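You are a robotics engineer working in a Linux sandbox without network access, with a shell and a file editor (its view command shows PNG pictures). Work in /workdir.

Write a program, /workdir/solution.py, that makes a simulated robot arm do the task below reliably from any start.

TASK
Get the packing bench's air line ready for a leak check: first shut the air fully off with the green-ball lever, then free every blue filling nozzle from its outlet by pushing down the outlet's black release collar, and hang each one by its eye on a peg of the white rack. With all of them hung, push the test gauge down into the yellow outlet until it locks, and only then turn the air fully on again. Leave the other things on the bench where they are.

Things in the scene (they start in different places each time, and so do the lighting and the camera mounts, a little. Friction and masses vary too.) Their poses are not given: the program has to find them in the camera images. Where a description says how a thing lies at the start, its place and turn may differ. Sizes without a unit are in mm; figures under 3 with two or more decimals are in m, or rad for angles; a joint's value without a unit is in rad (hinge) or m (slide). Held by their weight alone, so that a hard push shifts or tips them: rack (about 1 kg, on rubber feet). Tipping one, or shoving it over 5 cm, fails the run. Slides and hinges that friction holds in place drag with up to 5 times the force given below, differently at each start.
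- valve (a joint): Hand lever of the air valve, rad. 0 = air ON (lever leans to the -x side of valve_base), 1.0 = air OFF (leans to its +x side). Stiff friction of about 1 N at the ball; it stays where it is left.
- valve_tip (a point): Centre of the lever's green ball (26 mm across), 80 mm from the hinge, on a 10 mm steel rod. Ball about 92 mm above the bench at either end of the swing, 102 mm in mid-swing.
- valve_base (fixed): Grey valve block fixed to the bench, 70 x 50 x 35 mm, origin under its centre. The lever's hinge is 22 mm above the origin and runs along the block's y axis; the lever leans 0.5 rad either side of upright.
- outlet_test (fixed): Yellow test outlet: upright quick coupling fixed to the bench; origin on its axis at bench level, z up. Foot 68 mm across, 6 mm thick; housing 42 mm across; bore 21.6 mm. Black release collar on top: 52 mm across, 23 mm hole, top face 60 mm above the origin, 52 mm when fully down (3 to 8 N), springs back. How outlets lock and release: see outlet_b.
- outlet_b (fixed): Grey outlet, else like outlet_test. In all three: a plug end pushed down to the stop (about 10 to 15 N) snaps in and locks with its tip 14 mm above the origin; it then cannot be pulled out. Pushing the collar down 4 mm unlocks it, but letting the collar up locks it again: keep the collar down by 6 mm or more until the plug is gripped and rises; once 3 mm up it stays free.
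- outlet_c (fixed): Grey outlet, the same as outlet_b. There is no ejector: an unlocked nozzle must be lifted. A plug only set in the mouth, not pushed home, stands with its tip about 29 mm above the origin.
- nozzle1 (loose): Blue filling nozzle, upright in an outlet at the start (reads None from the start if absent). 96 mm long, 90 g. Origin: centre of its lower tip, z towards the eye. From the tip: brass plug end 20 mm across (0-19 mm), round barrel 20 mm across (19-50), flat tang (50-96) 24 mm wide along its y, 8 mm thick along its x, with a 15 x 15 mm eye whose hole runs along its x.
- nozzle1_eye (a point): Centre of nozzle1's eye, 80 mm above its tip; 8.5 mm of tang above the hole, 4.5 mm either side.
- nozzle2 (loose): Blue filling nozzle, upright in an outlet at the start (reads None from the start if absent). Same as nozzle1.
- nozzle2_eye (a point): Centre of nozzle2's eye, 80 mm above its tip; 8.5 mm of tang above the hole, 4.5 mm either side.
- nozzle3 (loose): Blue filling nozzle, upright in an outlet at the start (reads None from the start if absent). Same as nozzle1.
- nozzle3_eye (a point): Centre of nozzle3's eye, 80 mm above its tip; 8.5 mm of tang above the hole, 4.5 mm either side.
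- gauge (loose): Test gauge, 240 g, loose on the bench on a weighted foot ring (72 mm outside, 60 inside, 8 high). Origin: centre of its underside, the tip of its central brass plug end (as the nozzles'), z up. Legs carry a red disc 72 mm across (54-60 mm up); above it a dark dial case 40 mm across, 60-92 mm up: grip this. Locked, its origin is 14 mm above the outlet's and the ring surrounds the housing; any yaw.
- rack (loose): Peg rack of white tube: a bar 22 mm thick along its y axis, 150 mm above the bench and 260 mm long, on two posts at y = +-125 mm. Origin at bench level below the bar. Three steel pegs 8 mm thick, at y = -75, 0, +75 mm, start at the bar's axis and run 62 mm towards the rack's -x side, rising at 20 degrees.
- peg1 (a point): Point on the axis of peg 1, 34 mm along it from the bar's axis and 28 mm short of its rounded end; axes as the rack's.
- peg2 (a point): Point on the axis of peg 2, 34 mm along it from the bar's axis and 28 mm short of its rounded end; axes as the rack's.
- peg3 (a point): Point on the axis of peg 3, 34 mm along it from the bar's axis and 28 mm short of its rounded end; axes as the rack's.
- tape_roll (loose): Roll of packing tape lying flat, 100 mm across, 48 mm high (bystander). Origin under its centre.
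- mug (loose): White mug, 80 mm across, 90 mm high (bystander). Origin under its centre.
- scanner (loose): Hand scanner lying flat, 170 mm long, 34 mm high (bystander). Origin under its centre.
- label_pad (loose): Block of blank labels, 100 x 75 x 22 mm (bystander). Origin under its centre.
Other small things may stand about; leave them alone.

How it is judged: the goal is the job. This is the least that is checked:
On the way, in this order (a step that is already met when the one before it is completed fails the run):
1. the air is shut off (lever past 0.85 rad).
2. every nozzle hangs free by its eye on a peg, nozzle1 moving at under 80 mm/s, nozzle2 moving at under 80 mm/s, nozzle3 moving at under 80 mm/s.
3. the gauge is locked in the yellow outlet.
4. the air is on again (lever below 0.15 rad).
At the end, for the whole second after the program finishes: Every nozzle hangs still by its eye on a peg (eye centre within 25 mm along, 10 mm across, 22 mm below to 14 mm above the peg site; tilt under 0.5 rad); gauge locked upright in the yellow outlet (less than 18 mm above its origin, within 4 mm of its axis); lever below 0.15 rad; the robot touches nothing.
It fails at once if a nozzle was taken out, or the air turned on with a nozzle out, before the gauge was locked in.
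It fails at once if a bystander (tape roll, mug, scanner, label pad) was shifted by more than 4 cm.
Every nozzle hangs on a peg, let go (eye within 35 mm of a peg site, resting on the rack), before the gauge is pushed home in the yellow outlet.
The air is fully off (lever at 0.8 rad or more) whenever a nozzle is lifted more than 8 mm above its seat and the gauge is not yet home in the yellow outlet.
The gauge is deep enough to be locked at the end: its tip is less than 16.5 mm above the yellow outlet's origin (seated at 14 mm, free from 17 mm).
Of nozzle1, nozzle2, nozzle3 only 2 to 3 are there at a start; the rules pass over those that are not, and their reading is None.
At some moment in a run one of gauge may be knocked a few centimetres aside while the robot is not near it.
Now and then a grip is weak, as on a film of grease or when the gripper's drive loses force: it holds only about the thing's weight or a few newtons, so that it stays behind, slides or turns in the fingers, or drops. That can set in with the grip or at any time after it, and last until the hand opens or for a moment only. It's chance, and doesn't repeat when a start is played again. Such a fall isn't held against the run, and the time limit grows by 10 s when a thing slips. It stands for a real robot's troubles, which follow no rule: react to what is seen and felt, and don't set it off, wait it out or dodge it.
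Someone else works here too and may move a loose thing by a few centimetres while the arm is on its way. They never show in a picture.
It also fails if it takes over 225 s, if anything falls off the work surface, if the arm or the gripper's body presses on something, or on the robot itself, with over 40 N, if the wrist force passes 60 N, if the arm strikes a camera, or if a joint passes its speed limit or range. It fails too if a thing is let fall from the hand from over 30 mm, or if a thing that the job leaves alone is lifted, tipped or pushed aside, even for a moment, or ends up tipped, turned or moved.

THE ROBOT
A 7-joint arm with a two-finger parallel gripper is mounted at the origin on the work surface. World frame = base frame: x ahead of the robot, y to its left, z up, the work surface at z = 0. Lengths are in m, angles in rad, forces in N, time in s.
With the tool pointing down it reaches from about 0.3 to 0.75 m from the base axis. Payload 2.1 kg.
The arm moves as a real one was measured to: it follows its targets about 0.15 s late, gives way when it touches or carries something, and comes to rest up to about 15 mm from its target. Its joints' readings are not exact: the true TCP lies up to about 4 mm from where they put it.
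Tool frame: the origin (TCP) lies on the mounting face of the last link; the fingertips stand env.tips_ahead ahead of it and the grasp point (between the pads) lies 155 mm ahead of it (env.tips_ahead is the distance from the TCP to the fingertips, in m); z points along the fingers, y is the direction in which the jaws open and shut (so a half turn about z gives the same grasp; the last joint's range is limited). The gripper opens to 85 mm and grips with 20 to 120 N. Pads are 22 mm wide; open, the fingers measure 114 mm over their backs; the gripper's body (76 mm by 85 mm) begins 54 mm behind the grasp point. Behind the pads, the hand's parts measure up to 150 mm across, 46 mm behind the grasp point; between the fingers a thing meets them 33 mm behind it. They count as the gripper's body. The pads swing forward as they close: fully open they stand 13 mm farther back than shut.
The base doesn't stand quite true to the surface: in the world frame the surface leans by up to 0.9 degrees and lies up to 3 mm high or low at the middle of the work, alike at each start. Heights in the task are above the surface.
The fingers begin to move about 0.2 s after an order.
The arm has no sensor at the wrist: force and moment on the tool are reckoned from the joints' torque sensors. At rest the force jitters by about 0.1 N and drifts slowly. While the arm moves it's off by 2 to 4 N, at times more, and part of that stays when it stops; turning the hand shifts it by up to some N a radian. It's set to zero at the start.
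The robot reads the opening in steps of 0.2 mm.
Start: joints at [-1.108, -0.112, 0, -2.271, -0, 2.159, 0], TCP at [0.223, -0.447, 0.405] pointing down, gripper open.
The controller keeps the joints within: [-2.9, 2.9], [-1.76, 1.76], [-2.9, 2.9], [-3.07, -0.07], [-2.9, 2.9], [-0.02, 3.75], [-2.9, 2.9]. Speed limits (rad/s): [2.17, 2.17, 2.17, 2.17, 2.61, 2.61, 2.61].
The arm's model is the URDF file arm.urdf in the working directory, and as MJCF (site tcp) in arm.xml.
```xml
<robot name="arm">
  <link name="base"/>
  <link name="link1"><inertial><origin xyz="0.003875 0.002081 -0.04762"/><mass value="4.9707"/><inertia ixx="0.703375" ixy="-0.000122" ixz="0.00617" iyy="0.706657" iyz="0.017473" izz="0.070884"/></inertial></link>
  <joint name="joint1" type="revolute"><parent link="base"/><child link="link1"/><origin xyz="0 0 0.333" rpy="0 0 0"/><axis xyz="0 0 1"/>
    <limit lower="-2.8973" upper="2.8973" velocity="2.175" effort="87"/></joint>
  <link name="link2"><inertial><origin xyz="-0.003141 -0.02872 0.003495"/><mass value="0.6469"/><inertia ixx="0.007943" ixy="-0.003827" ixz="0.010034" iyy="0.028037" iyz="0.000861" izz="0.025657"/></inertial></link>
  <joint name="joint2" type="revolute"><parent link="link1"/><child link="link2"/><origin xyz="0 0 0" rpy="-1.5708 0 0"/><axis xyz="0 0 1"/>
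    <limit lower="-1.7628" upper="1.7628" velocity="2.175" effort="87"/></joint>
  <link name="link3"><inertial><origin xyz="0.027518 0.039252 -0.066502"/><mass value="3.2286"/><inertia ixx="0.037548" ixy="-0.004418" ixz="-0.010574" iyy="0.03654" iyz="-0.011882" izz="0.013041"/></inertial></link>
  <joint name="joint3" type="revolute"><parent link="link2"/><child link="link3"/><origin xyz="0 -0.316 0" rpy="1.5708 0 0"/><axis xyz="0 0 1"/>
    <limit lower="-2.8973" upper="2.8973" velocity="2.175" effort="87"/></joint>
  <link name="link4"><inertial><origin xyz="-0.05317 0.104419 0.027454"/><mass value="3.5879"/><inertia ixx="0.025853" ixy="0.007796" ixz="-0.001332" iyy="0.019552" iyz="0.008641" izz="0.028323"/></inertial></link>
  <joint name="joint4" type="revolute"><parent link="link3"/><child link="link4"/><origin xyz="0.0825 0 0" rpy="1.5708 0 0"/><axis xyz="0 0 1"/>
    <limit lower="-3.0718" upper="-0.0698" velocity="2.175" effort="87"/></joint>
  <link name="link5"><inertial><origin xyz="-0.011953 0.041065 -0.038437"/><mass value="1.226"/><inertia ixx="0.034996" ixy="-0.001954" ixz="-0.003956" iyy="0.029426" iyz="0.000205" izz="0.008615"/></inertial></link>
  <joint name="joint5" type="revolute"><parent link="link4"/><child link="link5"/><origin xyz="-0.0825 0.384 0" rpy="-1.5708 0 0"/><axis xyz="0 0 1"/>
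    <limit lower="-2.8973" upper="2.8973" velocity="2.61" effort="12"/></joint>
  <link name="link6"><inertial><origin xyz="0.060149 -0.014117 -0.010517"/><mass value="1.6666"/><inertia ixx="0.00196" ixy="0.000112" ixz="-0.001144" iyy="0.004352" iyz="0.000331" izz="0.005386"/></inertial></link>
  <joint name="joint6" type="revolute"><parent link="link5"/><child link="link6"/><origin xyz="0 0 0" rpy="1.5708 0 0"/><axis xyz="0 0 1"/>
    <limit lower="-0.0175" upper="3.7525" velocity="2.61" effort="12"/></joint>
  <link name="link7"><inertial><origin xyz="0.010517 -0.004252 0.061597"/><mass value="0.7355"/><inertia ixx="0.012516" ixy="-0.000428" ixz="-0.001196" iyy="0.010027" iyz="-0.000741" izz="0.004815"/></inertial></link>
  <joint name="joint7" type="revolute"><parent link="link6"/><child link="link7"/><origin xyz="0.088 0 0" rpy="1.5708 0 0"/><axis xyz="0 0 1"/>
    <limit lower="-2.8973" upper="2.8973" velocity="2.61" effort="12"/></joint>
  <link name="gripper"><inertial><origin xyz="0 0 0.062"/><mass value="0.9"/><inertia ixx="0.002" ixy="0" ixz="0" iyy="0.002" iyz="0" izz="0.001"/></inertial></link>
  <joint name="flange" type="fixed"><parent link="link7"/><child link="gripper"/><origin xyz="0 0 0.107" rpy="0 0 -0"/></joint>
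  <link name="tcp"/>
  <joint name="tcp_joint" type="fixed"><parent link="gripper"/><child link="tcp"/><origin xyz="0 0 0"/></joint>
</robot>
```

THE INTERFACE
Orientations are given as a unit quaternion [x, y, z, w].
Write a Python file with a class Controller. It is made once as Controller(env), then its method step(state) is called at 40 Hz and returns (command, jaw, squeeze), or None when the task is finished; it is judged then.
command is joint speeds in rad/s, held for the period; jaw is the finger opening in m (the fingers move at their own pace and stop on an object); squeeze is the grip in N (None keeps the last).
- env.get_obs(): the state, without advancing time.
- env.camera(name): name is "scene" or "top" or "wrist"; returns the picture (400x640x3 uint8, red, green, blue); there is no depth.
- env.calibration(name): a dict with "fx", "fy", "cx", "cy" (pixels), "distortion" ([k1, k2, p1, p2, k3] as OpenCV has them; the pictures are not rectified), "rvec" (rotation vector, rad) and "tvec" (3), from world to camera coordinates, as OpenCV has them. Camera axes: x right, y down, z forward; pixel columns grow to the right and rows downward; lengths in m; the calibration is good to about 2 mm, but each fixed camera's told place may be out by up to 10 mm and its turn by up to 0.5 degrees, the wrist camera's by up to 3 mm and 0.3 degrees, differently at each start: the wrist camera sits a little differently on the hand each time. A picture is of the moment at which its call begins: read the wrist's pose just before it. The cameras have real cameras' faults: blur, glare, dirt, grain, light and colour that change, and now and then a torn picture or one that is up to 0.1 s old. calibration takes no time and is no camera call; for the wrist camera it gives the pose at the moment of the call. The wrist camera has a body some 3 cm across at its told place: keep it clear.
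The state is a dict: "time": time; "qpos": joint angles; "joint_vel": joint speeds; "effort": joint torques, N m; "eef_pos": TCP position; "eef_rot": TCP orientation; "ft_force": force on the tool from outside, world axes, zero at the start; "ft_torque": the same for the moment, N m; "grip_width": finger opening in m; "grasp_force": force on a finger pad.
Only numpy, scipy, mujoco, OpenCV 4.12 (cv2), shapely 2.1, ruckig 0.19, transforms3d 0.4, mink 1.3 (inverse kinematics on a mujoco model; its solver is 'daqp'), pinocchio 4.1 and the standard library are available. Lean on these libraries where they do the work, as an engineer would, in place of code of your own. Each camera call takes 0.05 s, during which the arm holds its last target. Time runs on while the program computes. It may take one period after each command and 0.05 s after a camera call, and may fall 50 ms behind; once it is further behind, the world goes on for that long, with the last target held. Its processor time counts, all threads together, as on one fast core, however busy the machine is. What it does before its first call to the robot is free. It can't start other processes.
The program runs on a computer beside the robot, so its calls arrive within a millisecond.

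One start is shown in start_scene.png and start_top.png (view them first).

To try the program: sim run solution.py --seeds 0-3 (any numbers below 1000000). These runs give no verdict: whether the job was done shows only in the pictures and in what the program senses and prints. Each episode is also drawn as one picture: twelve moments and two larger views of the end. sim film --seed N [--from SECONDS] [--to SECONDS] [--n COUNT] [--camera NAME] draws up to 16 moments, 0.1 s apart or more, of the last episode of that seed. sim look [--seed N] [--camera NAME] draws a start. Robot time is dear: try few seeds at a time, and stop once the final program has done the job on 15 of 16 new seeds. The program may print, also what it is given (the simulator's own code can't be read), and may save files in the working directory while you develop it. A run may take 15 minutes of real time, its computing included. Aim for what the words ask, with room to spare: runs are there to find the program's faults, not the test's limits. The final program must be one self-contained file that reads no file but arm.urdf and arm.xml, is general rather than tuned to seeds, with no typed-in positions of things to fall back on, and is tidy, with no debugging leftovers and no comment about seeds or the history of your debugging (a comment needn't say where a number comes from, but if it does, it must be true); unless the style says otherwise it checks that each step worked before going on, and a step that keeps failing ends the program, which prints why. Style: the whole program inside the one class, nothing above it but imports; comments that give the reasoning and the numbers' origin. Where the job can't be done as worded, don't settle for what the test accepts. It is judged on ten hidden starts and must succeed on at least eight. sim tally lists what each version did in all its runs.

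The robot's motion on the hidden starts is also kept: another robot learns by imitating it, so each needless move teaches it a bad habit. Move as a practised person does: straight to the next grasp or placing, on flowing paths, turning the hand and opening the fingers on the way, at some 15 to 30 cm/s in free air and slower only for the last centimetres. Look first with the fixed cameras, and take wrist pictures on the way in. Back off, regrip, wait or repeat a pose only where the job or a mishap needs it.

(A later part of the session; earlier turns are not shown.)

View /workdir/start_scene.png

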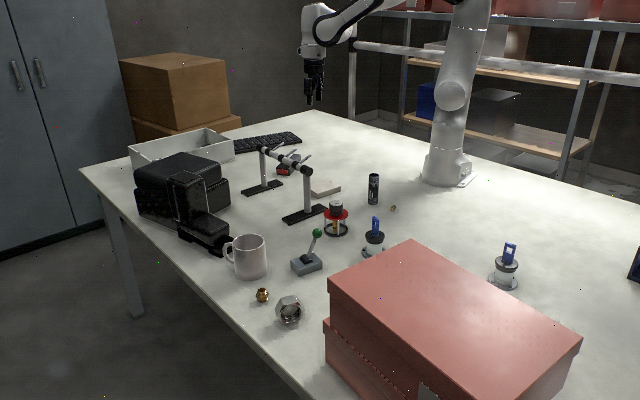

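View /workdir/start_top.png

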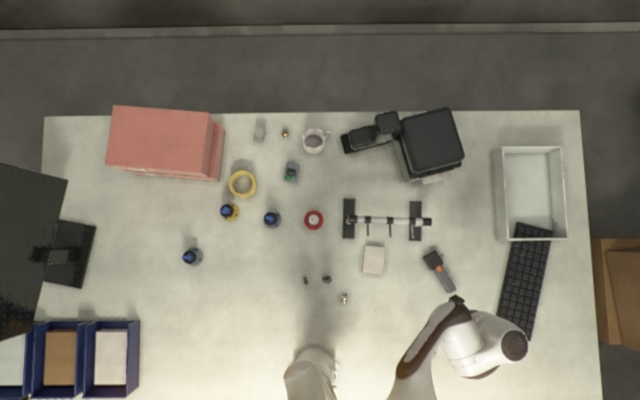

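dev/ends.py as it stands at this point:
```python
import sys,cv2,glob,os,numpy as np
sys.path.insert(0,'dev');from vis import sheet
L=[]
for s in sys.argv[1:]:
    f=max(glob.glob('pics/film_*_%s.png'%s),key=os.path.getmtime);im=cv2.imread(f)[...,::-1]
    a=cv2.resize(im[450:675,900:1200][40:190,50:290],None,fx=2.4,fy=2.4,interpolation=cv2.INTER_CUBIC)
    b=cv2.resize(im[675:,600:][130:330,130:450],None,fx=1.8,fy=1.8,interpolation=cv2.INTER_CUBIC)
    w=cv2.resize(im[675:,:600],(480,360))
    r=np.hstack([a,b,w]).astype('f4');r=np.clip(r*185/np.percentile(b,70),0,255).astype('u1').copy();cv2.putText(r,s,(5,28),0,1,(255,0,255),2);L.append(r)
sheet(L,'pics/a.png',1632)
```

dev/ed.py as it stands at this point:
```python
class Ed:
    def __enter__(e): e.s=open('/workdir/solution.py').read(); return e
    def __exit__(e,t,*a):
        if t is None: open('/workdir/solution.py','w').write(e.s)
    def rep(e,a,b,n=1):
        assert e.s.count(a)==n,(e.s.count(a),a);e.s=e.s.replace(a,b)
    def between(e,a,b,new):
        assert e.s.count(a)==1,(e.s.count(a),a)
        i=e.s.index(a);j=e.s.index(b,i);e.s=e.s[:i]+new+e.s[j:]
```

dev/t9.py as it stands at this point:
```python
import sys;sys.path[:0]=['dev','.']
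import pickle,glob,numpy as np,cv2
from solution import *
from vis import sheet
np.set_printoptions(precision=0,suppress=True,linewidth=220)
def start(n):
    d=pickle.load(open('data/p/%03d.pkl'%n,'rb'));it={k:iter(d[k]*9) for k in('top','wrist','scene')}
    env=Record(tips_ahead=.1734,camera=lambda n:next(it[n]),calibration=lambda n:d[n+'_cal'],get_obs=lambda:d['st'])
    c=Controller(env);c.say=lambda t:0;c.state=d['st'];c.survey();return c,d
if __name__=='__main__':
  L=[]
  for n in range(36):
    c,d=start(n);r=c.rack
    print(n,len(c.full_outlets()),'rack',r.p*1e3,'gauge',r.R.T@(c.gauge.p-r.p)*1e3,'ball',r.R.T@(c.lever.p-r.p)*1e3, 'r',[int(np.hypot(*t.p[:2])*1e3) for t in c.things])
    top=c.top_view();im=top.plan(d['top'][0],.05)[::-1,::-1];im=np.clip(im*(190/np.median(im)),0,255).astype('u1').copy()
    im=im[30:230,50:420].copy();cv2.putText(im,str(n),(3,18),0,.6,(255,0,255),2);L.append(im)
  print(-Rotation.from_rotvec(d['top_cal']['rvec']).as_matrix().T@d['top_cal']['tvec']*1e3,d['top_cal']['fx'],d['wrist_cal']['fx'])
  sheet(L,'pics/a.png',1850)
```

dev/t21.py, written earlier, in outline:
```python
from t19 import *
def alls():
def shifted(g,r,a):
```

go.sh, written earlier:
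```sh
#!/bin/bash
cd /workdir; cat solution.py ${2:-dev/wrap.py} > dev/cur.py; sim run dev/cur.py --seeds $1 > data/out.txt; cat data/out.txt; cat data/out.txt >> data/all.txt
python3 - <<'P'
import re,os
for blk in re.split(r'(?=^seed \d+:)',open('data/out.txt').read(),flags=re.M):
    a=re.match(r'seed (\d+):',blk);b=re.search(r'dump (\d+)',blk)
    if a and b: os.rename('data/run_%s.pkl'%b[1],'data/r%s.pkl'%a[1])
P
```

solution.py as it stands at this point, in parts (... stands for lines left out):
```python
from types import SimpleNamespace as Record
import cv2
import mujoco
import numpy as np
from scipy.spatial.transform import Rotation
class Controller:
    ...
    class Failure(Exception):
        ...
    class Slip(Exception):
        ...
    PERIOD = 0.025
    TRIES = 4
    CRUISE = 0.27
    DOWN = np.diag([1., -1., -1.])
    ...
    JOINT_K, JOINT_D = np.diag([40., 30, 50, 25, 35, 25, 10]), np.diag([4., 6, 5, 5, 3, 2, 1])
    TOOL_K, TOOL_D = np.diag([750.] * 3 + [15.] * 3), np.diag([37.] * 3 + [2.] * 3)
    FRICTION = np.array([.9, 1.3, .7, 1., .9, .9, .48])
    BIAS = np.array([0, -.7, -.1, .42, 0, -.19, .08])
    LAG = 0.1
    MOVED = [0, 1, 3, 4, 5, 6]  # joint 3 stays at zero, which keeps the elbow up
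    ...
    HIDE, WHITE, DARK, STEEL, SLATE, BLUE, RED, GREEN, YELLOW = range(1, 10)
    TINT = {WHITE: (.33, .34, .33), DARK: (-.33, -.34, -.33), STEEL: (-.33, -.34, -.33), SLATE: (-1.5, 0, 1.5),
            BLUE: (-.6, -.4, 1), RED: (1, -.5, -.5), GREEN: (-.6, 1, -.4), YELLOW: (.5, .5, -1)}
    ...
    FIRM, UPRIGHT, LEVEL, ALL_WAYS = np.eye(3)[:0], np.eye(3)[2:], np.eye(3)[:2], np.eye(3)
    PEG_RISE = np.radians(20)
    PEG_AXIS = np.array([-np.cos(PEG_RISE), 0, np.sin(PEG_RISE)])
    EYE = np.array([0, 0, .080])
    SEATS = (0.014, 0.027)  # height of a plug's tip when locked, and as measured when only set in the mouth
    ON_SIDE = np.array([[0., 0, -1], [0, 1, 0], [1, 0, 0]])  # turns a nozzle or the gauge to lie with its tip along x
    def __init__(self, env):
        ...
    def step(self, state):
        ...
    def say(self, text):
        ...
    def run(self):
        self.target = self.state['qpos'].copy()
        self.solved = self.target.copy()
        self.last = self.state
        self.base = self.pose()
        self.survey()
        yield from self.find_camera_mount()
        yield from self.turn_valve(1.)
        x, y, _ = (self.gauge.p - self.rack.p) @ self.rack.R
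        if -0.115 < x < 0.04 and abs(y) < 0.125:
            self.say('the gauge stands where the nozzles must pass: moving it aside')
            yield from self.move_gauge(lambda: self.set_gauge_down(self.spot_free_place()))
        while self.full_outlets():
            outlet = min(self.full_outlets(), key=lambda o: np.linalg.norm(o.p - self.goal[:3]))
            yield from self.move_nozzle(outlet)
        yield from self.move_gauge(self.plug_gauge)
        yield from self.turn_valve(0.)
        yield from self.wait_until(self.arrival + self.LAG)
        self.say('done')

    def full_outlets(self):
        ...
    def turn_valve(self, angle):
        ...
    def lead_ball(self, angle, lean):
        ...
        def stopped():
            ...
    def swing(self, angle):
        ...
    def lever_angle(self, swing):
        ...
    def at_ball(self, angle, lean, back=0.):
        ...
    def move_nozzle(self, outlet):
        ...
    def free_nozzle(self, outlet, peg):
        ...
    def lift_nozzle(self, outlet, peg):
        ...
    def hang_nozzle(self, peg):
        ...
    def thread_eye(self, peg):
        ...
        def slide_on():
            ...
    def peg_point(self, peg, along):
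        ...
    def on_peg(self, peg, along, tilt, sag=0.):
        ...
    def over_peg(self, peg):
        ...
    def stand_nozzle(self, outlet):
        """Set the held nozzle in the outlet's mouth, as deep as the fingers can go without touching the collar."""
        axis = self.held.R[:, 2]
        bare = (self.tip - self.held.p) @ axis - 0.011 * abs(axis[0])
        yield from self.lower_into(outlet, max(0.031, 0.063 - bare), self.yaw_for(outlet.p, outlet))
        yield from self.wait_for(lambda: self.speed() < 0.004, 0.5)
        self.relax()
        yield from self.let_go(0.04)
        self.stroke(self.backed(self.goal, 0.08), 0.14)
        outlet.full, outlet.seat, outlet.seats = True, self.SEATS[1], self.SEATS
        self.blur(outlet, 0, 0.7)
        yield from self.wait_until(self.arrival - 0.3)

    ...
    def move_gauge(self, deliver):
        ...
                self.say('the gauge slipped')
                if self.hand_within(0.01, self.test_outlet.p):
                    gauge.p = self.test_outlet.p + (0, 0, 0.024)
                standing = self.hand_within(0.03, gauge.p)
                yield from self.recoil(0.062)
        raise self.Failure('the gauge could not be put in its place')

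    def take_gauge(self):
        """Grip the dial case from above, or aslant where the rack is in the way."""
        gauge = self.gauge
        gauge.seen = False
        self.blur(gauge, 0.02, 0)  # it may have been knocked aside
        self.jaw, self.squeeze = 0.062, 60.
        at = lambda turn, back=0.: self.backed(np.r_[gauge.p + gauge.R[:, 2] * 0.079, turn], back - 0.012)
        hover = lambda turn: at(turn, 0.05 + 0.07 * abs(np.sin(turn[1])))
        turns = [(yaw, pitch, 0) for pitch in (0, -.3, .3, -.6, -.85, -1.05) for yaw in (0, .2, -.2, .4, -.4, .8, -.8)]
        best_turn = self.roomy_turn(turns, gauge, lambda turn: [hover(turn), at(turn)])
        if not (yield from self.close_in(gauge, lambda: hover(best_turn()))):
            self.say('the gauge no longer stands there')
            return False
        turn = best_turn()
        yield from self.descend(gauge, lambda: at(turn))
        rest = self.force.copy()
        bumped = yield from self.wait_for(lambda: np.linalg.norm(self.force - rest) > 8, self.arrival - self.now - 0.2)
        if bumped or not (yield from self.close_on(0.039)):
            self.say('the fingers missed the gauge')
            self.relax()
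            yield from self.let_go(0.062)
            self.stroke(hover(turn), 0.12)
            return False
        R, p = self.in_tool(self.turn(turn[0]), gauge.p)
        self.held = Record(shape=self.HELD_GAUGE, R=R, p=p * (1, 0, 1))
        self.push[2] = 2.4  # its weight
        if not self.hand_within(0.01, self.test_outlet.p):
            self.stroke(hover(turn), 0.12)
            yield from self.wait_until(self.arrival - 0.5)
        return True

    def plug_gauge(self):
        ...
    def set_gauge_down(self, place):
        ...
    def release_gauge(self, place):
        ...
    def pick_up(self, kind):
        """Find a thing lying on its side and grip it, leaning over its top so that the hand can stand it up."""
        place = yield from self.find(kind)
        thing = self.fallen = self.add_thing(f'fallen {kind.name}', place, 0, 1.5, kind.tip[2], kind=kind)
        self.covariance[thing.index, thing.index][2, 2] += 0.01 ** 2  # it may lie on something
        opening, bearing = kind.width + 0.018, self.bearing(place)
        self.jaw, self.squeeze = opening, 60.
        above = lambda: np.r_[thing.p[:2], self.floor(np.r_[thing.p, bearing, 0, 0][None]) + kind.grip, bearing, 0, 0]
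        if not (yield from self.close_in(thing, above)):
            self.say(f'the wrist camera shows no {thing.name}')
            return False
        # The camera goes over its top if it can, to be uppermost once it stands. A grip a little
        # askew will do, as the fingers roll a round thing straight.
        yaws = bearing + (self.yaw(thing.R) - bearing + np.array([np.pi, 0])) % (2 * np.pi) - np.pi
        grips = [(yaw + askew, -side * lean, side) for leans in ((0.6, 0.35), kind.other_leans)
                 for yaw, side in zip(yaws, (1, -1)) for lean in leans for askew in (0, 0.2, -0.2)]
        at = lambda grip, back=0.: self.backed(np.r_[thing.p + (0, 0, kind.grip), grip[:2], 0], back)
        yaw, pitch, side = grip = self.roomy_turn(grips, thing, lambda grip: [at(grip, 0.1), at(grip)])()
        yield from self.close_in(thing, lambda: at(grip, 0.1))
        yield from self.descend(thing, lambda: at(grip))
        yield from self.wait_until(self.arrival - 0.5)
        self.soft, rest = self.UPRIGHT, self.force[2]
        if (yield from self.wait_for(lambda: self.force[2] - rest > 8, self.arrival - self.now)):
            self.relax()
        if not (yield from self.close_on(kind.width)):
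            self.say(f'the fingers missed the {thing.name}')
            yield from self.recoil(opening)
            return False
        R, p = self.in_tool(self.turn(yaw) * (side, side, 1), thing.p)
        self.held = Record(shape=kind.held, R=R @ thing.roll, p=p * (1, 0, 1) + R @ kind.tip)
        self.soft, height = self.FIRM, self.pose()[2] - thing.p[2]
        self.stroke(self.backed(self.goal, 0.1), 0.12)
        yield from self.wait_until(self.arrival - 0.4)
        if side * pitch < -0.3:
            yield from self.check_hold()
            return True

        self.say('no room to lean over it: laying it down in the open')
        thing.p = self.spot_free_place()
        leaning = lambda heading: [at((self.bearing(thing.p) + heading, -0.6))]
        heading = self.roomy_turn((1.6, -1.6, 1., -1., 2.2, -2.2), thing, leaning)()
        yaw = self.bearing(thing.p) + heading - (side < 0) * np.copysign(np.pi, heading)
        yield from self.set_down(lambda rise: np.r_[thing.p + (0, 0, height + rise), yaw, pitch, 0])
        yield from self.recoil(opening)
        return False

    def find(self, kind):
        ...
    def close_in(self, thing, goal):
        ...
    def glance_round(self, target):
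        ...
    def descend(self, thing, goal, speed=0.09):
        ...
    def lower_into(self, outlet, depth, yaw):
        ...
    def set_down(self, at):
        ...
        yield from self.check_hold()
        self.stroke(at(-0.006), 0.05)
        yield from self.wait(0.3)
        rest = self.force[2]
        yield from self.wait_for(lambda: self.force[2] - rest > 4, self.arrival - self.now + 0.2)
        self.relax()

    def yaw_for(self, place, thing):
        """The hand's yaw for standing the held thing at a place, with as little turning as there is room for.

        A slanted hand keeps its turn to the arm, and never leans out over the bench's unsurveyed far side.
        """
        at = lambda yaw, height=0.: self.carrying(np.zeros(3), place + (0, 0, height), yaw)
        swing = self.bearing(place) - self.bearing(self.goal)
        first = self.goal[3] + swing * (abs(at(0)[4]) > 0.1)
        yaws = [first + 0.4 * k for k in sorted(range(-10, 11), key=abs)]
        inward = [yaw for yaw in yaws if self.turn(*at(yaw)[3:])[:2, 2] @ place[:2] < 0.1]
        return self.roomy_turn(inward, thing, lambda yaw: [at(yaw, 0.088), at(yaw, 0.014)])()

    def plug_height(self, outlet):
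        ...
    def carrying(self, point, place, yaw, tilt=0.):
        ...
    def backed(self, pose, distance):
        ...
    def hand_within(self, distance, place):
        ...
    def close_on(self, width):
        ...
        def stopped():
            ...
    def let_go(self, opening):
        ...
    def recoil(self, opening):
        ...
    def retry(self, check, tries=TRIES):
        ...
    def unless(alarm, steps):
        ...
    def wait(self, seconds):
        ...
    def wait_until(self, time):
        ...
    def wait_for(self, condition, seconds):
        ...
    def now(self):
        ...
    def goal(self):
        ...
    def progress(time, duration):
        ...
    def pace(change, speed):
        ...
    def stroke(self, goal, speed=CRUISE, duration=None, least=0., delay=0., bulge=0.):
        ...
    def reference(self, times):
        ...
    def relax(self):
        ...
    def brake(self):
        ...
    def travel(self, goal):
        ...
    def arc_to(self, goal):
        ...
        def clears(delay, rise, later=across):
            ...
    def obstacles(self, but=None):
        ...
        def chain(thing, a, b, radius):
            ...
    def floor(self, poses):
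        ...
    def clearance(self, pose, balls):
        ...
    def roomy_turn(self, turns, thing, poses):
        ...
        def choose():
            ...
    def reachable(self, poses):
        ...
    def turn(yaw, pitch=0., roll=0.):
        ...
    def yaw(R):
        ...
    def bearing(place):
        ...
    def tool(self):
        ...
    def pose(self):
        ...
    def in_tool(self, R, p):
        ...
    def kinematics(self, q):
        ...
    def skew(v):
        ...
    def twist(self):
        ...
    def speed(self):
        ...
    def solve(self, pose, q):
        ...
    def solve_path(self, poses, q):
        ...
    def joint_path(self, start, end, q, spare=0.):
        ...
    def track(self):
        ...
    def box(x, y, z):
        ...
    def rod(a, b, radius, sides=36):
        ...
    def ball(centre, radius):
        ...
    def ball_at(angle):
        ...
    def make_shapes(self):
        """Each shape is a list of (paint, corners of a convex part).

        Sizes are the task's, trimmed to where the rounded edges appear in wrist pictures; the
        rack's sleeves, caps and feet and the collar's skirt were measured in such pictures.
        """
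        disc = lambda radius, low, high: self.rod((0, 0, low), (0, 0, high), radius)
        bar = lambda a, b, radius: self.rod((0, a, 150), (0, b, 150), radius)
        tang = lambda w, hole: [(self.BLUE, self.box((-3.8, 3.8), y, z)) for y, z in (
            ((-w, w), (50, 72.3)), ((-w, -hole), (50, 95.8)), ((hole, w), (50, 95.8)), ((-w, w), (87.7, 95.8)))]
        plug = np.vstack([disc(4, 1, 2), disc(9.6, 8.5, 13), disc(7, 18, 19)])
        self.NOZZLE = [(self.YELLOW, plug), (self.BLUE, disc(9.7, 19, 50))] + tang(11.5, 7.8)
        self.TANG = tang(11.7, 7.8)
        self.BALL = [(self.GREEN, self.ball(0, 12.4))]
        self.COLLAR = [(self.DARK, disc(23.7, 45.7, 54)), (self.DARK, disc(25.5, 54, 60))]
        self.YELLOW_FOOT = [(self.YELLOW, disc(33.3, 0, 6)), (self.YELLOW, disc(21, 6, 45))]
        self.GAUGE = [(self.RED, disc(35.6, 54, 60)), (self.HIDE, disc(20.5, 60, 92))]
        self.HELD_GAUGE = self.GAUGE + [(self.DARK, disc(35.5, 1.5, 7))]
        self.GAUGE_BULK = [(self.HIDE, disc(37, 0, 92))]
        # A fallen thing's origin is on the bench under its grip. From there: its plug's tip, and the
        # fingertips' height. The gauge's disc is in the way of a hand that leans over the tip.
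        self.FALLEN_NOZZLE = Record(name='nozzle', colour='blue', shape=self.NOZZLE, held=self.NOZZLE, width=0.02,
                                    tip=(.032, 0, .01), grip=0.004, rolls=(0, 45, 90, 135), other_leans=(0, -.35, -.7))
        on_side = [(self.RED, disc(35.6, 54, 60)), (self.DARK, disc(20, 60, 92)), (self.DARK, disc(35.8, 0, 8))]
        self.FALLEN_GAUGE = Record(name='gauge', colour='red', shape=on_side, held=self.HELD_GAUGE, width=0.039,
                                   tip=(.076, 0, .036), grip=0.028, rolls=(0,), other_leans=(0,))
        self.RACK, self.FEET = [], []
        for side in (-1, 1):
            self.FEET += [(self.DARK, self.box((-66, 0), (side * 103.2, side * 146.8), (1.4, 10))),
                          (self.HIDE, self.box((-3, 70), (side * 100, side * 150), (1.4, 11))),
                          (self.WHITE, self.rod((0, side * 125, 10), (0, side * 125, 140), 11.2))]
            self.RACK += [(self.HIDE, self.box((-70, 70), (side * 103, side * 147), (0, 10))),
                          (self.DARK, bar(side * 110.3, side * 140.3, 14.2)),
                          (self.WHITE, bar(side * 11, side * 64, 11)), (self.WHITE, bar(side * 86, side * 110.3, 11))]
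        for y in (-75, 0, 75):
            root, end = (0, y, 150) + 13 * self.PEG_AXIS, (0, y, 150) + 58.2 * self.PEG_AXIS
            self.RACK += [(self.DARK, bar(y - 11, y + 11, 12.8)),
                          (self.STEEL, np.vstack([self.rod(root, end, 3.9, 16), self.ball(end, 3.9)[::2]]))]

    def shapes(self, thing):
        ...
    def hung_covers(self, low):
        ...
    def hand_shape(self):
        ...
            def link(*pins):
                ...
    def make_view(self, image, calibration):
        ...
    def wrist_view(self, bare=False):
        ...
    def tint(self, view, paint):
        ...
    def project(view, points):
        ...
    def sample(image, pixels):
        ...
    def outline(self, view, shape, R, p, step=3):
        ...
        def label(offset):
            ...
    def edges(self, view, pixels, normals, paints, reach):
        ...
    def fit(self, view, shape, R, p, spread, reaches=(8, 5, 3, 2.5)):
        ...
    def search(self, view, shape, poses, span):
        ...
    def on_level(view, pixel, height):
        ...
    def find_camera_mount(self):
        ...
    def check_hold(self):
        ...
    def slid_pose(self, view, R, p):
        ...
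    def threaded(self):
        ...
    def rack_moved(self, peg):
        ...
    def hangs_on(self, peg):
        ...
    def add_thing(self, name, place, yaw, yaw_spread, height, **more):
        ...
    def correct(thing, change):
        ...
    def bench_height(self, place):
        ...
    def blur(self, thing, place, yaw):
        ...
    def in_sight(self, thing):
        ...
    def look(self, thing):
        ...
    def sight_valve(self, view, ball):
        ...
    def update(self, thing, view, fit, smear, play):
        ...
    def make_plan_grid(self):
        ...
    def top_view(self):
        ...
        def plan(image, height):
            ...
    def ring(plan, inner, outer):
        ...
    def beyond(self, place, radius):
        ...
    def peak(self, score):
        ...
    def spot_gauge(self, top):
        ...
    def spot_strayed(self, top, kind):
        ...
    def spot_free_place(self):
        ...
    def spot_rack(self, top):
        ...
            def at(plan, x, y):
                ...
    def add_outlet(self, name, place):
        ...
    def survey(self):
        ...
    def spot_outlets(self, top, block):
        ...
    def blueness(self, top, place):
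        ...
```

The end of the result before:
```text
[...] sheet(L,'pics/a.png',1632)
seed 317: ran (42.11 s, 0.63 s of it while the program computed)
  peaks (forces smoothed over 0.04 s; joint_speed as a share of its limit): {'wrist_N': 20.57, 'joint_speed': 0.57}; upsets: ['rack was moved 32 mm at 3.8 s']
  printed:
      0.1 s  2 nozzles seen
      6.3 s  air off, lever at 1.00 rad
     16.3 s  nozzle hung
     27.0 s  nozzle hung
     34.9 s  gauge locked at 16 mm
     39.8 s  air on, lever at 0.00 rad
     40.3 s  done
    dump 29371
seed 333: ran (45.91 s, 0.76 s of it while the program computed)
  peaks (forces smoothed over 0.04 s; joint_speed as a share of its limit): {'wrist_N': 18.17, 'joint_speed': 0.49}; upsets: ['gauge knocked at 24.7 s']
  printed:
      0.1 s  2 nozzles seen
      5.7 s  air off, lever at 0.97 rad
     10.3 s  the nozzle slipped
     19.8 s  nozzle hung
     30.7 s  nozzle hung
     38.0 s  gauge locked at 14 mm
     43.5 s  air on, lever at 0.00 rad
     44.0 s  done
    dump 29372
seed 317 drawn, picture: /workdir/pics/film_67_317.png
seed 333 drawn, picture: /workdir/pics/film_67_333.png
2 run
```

```bash
cd /workdir && python3 dev/ends.py 317 333; sim tally | tail -8
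```

View /workdir/pics/a.png

```text
version 10, dev/cur.py: 3 runs, on seeds 2,4,14; peak wrist force 26 N, highest fall 0 mm, largest shift of a thing to be left alone 0 mm
version 11, dev/cur.py: 2 runs, on seeds 5-6; peak wrist force 17 N, highest fall 157 mm, largest shift of a thing to be left alone 0 mm
version 12, dev/cur.py: 2 runs, on seeds 5-6; peak wrist force 28 N, highest fall 182 mm, largest shift of a thing to be left alone 0 mm
version 13, dev/cur.py: 2 runs, on seeds 8,10; peak wrist force 19 N, highest fall 170 mm, largest shift of a thing to be left alone 0 mm
version 14, dev/cur.py: 2 runs, on seeds 8,10; peak wrist force 22 N, highest fall 94 mm, largest shift of a thing to be left alone 0 mm
version 15, solution.py: 4 runs, on seeds 100-103; peak wrist force 21 N, highest fall 0 mm, largest shift of a thing to be left alone 0 mm
version 16, dev/cur.py: 2 runs, on seeds 317,333; peak wrist force 21 N, highest fall 0 mm, largest shift of a thing to be left alone 0 mm
The program as it stands hasn't run.
```

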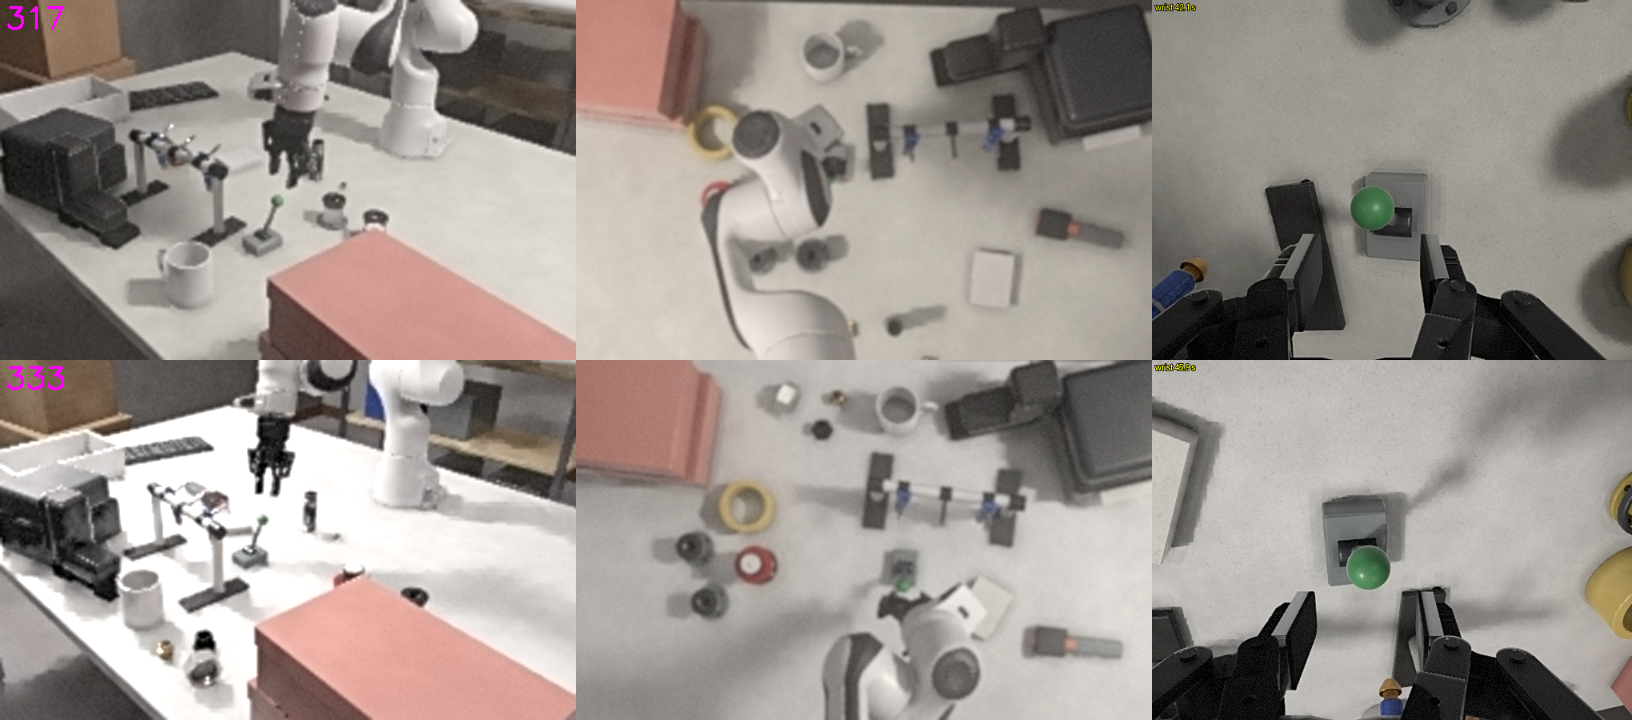

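```bash
cd /workdir && cat dev/drop2.py; (cat dev/wrap.py dev/drop2.py; echo "TN,TG=.4,.6") > dev/wrapdrop.py; dev/go.sh 5 dev/wrapdrop.py 2>&1 | grep -v '  hold\|  grip'; python3 dev/ends.py 5
```

View /workdir/pics/a.png

```text
Logged = Controller
class Controller(Logged):
    """Test rig: opens the fingers once in transit with the first nozzle, and once with the gauge."""
    t0=None;n=0;g=0
    def lift_nozzle(s,*a):
        r=yield from super().lift_nozzle(*a); s.n+=1
        if s.n==1: s.t0=s.now+TN;s.op=.034
        return r
    def plug_gauge(s):
        s.g+=1
        if s.g==1: s.t0=s.now+TG;s.op=.05
        return (yield from super().plug_gauge())
    def step(s,st):
        r=super().step(st)
        if r and s.t0 and s.t0<st['time']<s.t0+.25: return r[0],s.op,r[2]
        return r
seed 5: ran (17.64 s, 0.32 s of it while the program computed)
  peaks (forces smoothed over 0.04 s; joint_speed as a share of its limit): {'wrist_N': 16.84, 'joint_speed': 0.57}
  printed:
      0.1 s  3 nozzles seen
      6.2 s  air off, lever at 1.00 rad
     12.4 s  the nozzle slipped
    Stopped at 16.2 s: the hand has no room at the fallen nozzle
    dump 4745
seed 5 drawn, picture: /workdir/pics/film_68_5.png
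1 run
```

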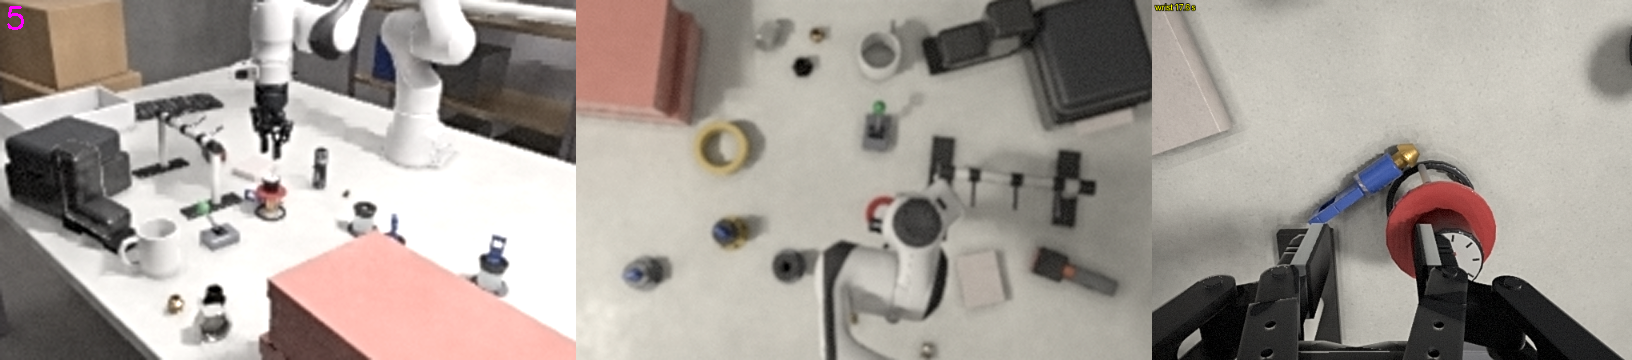

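```bash
cd /workdir && python3 - <<'E'
import sys;sys.path.insert(0,'dev')
from ed import Ed
with Ed() as e:
    e.rep('''            self.say('the gauge stands where the nozzles must pass: moving it aside')
            yield from self.move_gauge(lambda: self.set_gauge_down(self.spot_free_place()))
''','''            yield from self.park_gauge('stands where the nozzles must pass')
''')
    e.rep('''    def take_gauge(self):''','''    def park_gauge(self, why):
        self.say(f'the gauge {why}: moving it aside')
        yield from self.move_gauge(lambda: self.set_gauge_down(self.spot_free_place()))

    def take_gauge(self):''')
    e.rep('''        place = yield from self.find(kind)
''','''        place = yield from self.find(kind)
        if kind is self.FALLEN_NOZZLE and np.linalg.norm(place - self.gauge.p[:2]) < 0.09:
            yield from self.park_gauge('leaves no room at the fallen nozzle')
''')
E
dev/go.sh 5 dev/wrapdrop.py 2>&1 | grep -v '  hold\|  grip'; python3 dev/ends.py 5
```

View /workdir/pics/a.png

```text
seed 5: ran (33.43 s, 0.46 s of it while the program computed)
  peaks (forces smoothed over 0.04 s; joint_speed as a share of its limit): {'wrist_N': 29.94, 'joint_speed': 0.58}; upsets: ['gauge knocked at 18.3 s']
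  printed:
      0.1 s  3 nozzles seen
      6.2 s  air off, lever at 1.00 rad
     11.1 s  the nozzle is still locked
     15.6 s  the nozzle slipped
     17.6 s  the gauge leaves no room at the fallen nozzle: moving it aside
    Stopped at 31.8 s: the hand has no room at the outlet
    dump 6612
seed 5 drawn, picture: /workdir/pics/film_69_5.png
1 run
```

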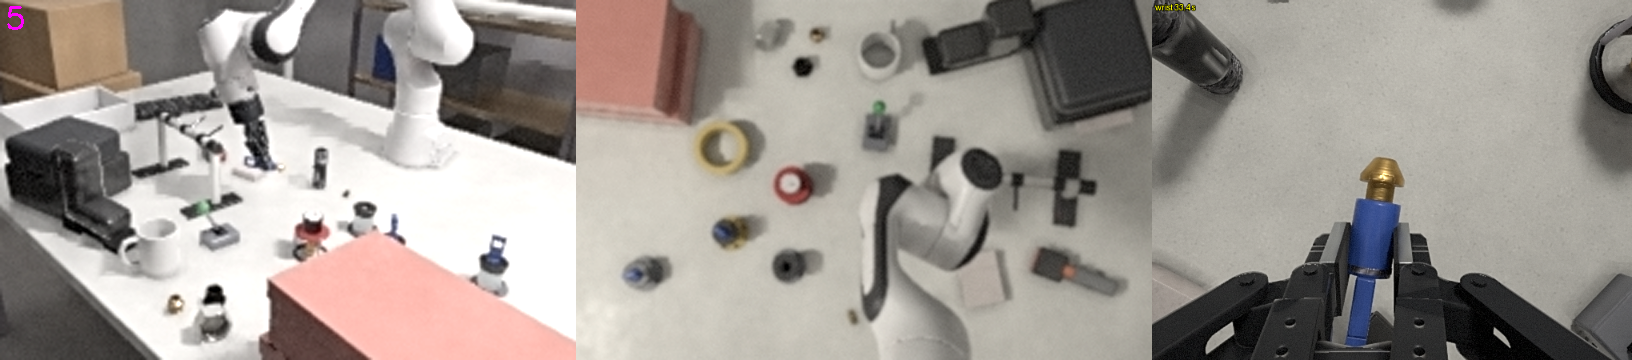

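```bash
cd /workdir && grep 'hold\|grip\|locked' data/out.txt | head -20; cat > dev/t28.py <<'E'
from t9 import *
np.set_printoptions(precision=3)
d=pickle.load(open('data/r5.pkl','rb'));c,_=start(5)
f=[f for f in d['fits'] if f.tool and f.fit][-1];c.held=Record(shape=c.NOZZLE,R=f.fit.R,p=f.fit.p)
c.base=d['log'][-1]['pose'];c.solved=d['log'][-1]['st']['qpos'];c.jaw=0.;c.first_top
g=c.spot_free_place();print(g,[o.p for o in c.outlets],c.base);c.gauge.p=g;c.lever.p=c.lever.p-c.swing(0)+c.swing(1);c.lever.angle=1
o=min(c.outlets,key=lambda o:o.p[1]);o.full=False
at = lambda yaw, height=0.: c.carrying(np.zeros(3), o.p + (0, 0, height), yaw)
for yaw in np.arange(-3.2,3.3,.4):
    P=[at(yaw,.088),at(yaw,.014)];b=c.obstacles(o)
    print('%.1f'%yaw,P[0][4].round(2),c.turn(*at(yaw)[3:])[:2, 2] @ o.p[:2] < 0.1,c.reachable(P),[round(c.clearance(p,b)*1e3) for p in P],round(c.clearance(at(yaw,.04),b)*1e3))
for l in d['log']:
    if 9.3<l['t']<11.3 and round(l['t']*40)%4==0:print('%.2f'%l['t'],l['pose'][:3]*1e3,l['st']['ft_force'].round(1),round(l['st']['grip_width']*1e3,1),l['push'][2].round(0))
E
python3 dev/t28.py
```

```text
      4.3 s     grip 24.2 mm 28 N, z over outlet 84.8
     10.4 s     grip 24.8 mm 20 N, z over outlet 52.5
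     11.1 s  the nozzle is still locked
     13.6 s     grip 24.1 mm 28 N, z over outlet 52.4
     14.6 s     hold [-1.0, 0.6, 131.1] pitch 0.00 shift 0.7 good 0.54
     20.8 s     grip 38.4 mm 61 N, z over outlet 73.8
     23.5 s     hold [-1.0, -0.7, 239.6] pitch 0.02 shift 1.8 good 0.97
     30.4 s     grip 18.9 mm 56 N, z over outlet 3.5
     31.8 s     hold [42.8, 0.1, 167.5] pitch 1.22 shift inf good 0.17
[0.564 0.143 0.   ] [array([0.474, 0.263, 0.   ]), array([0.411, 0.149, 0.   ]), array([0.402, 0.416, 0.   ])] [ 0.481 -0.071  0.094 -0.935  0.35   0.002]
-3.2 -1.22 False False [-17, -37] -31
-2.8 -1.22 False False [10, -21] -8
-2.4 -1.22 False False [12, -21] -15
-2.0 -1.22 False False [8, -45] -31
-1.6 -1.22 False True [15, -25] -18
-1.2 -1.22 True False [34, 11] 22
-0.8 -1.22 True False [70, 50] 58
-0.4 -1.22 True False [107, 89] 94
-0.0 -1.22 True False [116, 98] 103
0.4 -1.22 True False [121, 103] 109
0.8 -1.22 True False [126, 107] 114
1.2 -1.22 True False [126, 109] 116
1.6 -1.22 True False [40, 45] 41
2.0 -1.22 True True [18, -7] -10
2.4 -1.22 False True [38, 6] 11
2.8 -1.22 False False [14, -24] -15
3.2 -1.22 False False [-17, -37] -34
9.40 [409.952 151.583  89.152] [ 0.1 -4.4  1.7] 34.0 0.0
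9.50 [410.015 151.61   80.172] [-0.3 -5.   1.2] 34.0 0.0
9.60 [410.011 151.55   71.202] [-0.4 -4.9  1.3] 34.0 0.0
9.70 [410.056 151.502  63.166] [ 0.2 -4.1  0.7] 34.0 0.0
9.80 [410.179 151.544  57.286] [-0.5 -4.3  3.8] 34.0 -4.0
9.90 [410.07  151.498  54.586] [-0.4 -4.   5.9] 34.0 -8.0
10.00 [409.963 151.458  52.858] [ 0.8 -4.   6.6] 34.0 -10.0
10.10 [409.929 151.433  50.786] [ 0.7 -4.5 10.3] 34.0 -10.0
10.20 [410.082 151.38   50.718] [-2.  -3.8 12.9] 34.0 -10.0
10.30 [410.031 151.36   50.792] [-0.7 -3.2 10.3] 34.0 -10.0
10.40 [410.277 151.078  50.895] [  6.1 -16.1  14.3] 31.7 -10.0
10.60 [411.366 149.974  52.14 ] [ 0.  -2.5 10.2] 23.9 0.0
10.70 [410.888 151.788  52.887] [-0.7 -2.8  4. ] 23.7 0.0
10.80 [412.407 152.281  57.903] [-0.8 -2.5  3.5] 24.1 0.0
10.90 [411.71  152.054  64.354] [-0.4 -3.5  0.8] 24.1 0.0
11.00 [410.946 151.557  71.444] [-0.  -3.9 -0.6] 24.1 0.0
11.10 [408.909 150.502  78.737] [  4.1  -1.7 -26.1] 23.2 0.0
11.20 [408.621 150.46   78.617] [  7.9  -1.3 -23.2] 23.2 0.0
```

```bash
cd /workdir && cat > dev/t29.py <<'E'
from t21 import *
import collections,time
C=collections.Counter()
for n in range(36):
    c,_=start(n);c.solved=c.state['qpos'].copy();c.jaw=0.
    for o in c.full_outlets():
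        o.full=False
        for pitch in (.97,1.22):
            R=Rotation.from_euler('y',-pitch).as_matrix()@c.DOWN
            c.held=Record(shape=c.NOZZLE,R=R,p=np.array([0,0,.155])-R[:,2]*.04)
            at = lambda yaw, height=0.: c.carrying(np.zeros(3), o.p + (0, 0, height), yaw)
            for step,h in((.4,.014),(.2,.014),(.2,.031)):
                yaws=[y for y in np.arange(-3.6,3.6,step)+.07 if c.turn(*at(y)[3:])[:2, 2] @ o.p[:2] < 0.1]
                try:c.roomy_turn(yaws,o,lambda y:[at(y,.088),at(y,h)])();C[pitch,step,h]+=1
                except c.Failure:pass
        C['n']+=1;o.full=True
print(at(0)[4],C)
E
python3 dev/t29.py
```

```text
-1.22 Counter({(0.97, 0.2, 0.031): 87, 'n': 87, (0.97, 0.4, 0.014): 86, (0.97, 0.2, 0.014): 86, (1.22, 0.2, 0.031): 75, (1.22, 0.2, 0.014): 66, (1.22, 0.4, 0.014): 59})
```

```bash
cd /workdir && python3 - <<'E'
import sys;sys.path.insert(0,'dev')
from ed import Ed
with Ed() as e:
    e.rep("((0.6, 0.35), kind.other_leans)","((0.6, 0.5), kind.other_leans)")
    e.rep("if side * pitch < -0.3:","if side * pitch < -0.4:")
    e.rep("rolls=(0, 45, 90, 135), other_leans=(0, -.35, -.7))","rolls=(0, 45, 90, 135),\n                                    other_leans=(0, .3, -.35, -.7))")
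    e.rep("other_leans=(0,))","other_leans=(0, .3))")
    e.rep("yaws = [first + 0.4 * k for k in sorted(range(-10, 11), key=abs)]","yaws = [first + 0.2 * k for k in sorted(range(-20, 21), key=abs)]")
    e.rep("def yaw_for(self, place, thing):","def yaw_for(self, place, thing, height=0.014):")
    e.rep("at = lambda yaw, height=0.: self.carrying(np.zeros(3), place + (0, 0, height), yaw)","at = lambda yaw, rise=0.: self.carrying(np.zeros(3), place + (0, 0, rise), yaw)")
    e.rep("[at(yaw, 0.088), at(yaw, 0.014)]","[at(yaw, 0.088), at(yaw, height)]")
    e.rep('''        yield from self.lower_into(outlet, max(0.031, 0.063 - bare), self.yaw_for(outlet.p, outlet))
''','''        depth = max(0.031, 0.063 - bare)
        yield from self.lower_into(outlet, depth, self.yaw_for(outlet.p, outlet, depth))
''')
E
dev/go.sh 5 dev/wrapdrop.py 2>&1 | grep -v '  hold\|  grip'; python3 dev/ends.py 5
```

View /workdir/pics/a.png

```text
seed 5: ran (110.31 s, 1.68 s of it while the program computed)
  peaks (forces smoothed over 0.04 s; joint_speed as a share of its limit): {'wrist_N': 24.01, 'joint_speed': 0.63}; upsets: ['gauge knocked at 18.3 s']
  printed:
      0.1 s  3 nozzles seen
      6.1 s  air off, lever at 1.00 rad
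     11.4 s  the nozzle slipped
     19.2 s  the rack has been moved
     19.2 s  the eye is not on the peg: backing off
     24.2 s  nozzle hung
     29.9 s  the nozzle slipped
     39.8 s  nozzle hung
     45.9 s  the nozzle slides in the fingers: putting it back
     59.1 s  nozzle hung
     63.3 s  the gauge slipped
     72.2 s  no room to lean over it: laying it down in the open
    101.6 s  gauge locked at 14 mm
    107.0 s  air on, lever at 0.00 rad
    107.5 s  done
    dump 9212
seed 5 drawn, picture: /workdir/pics/film_70_5.png
1 run
```

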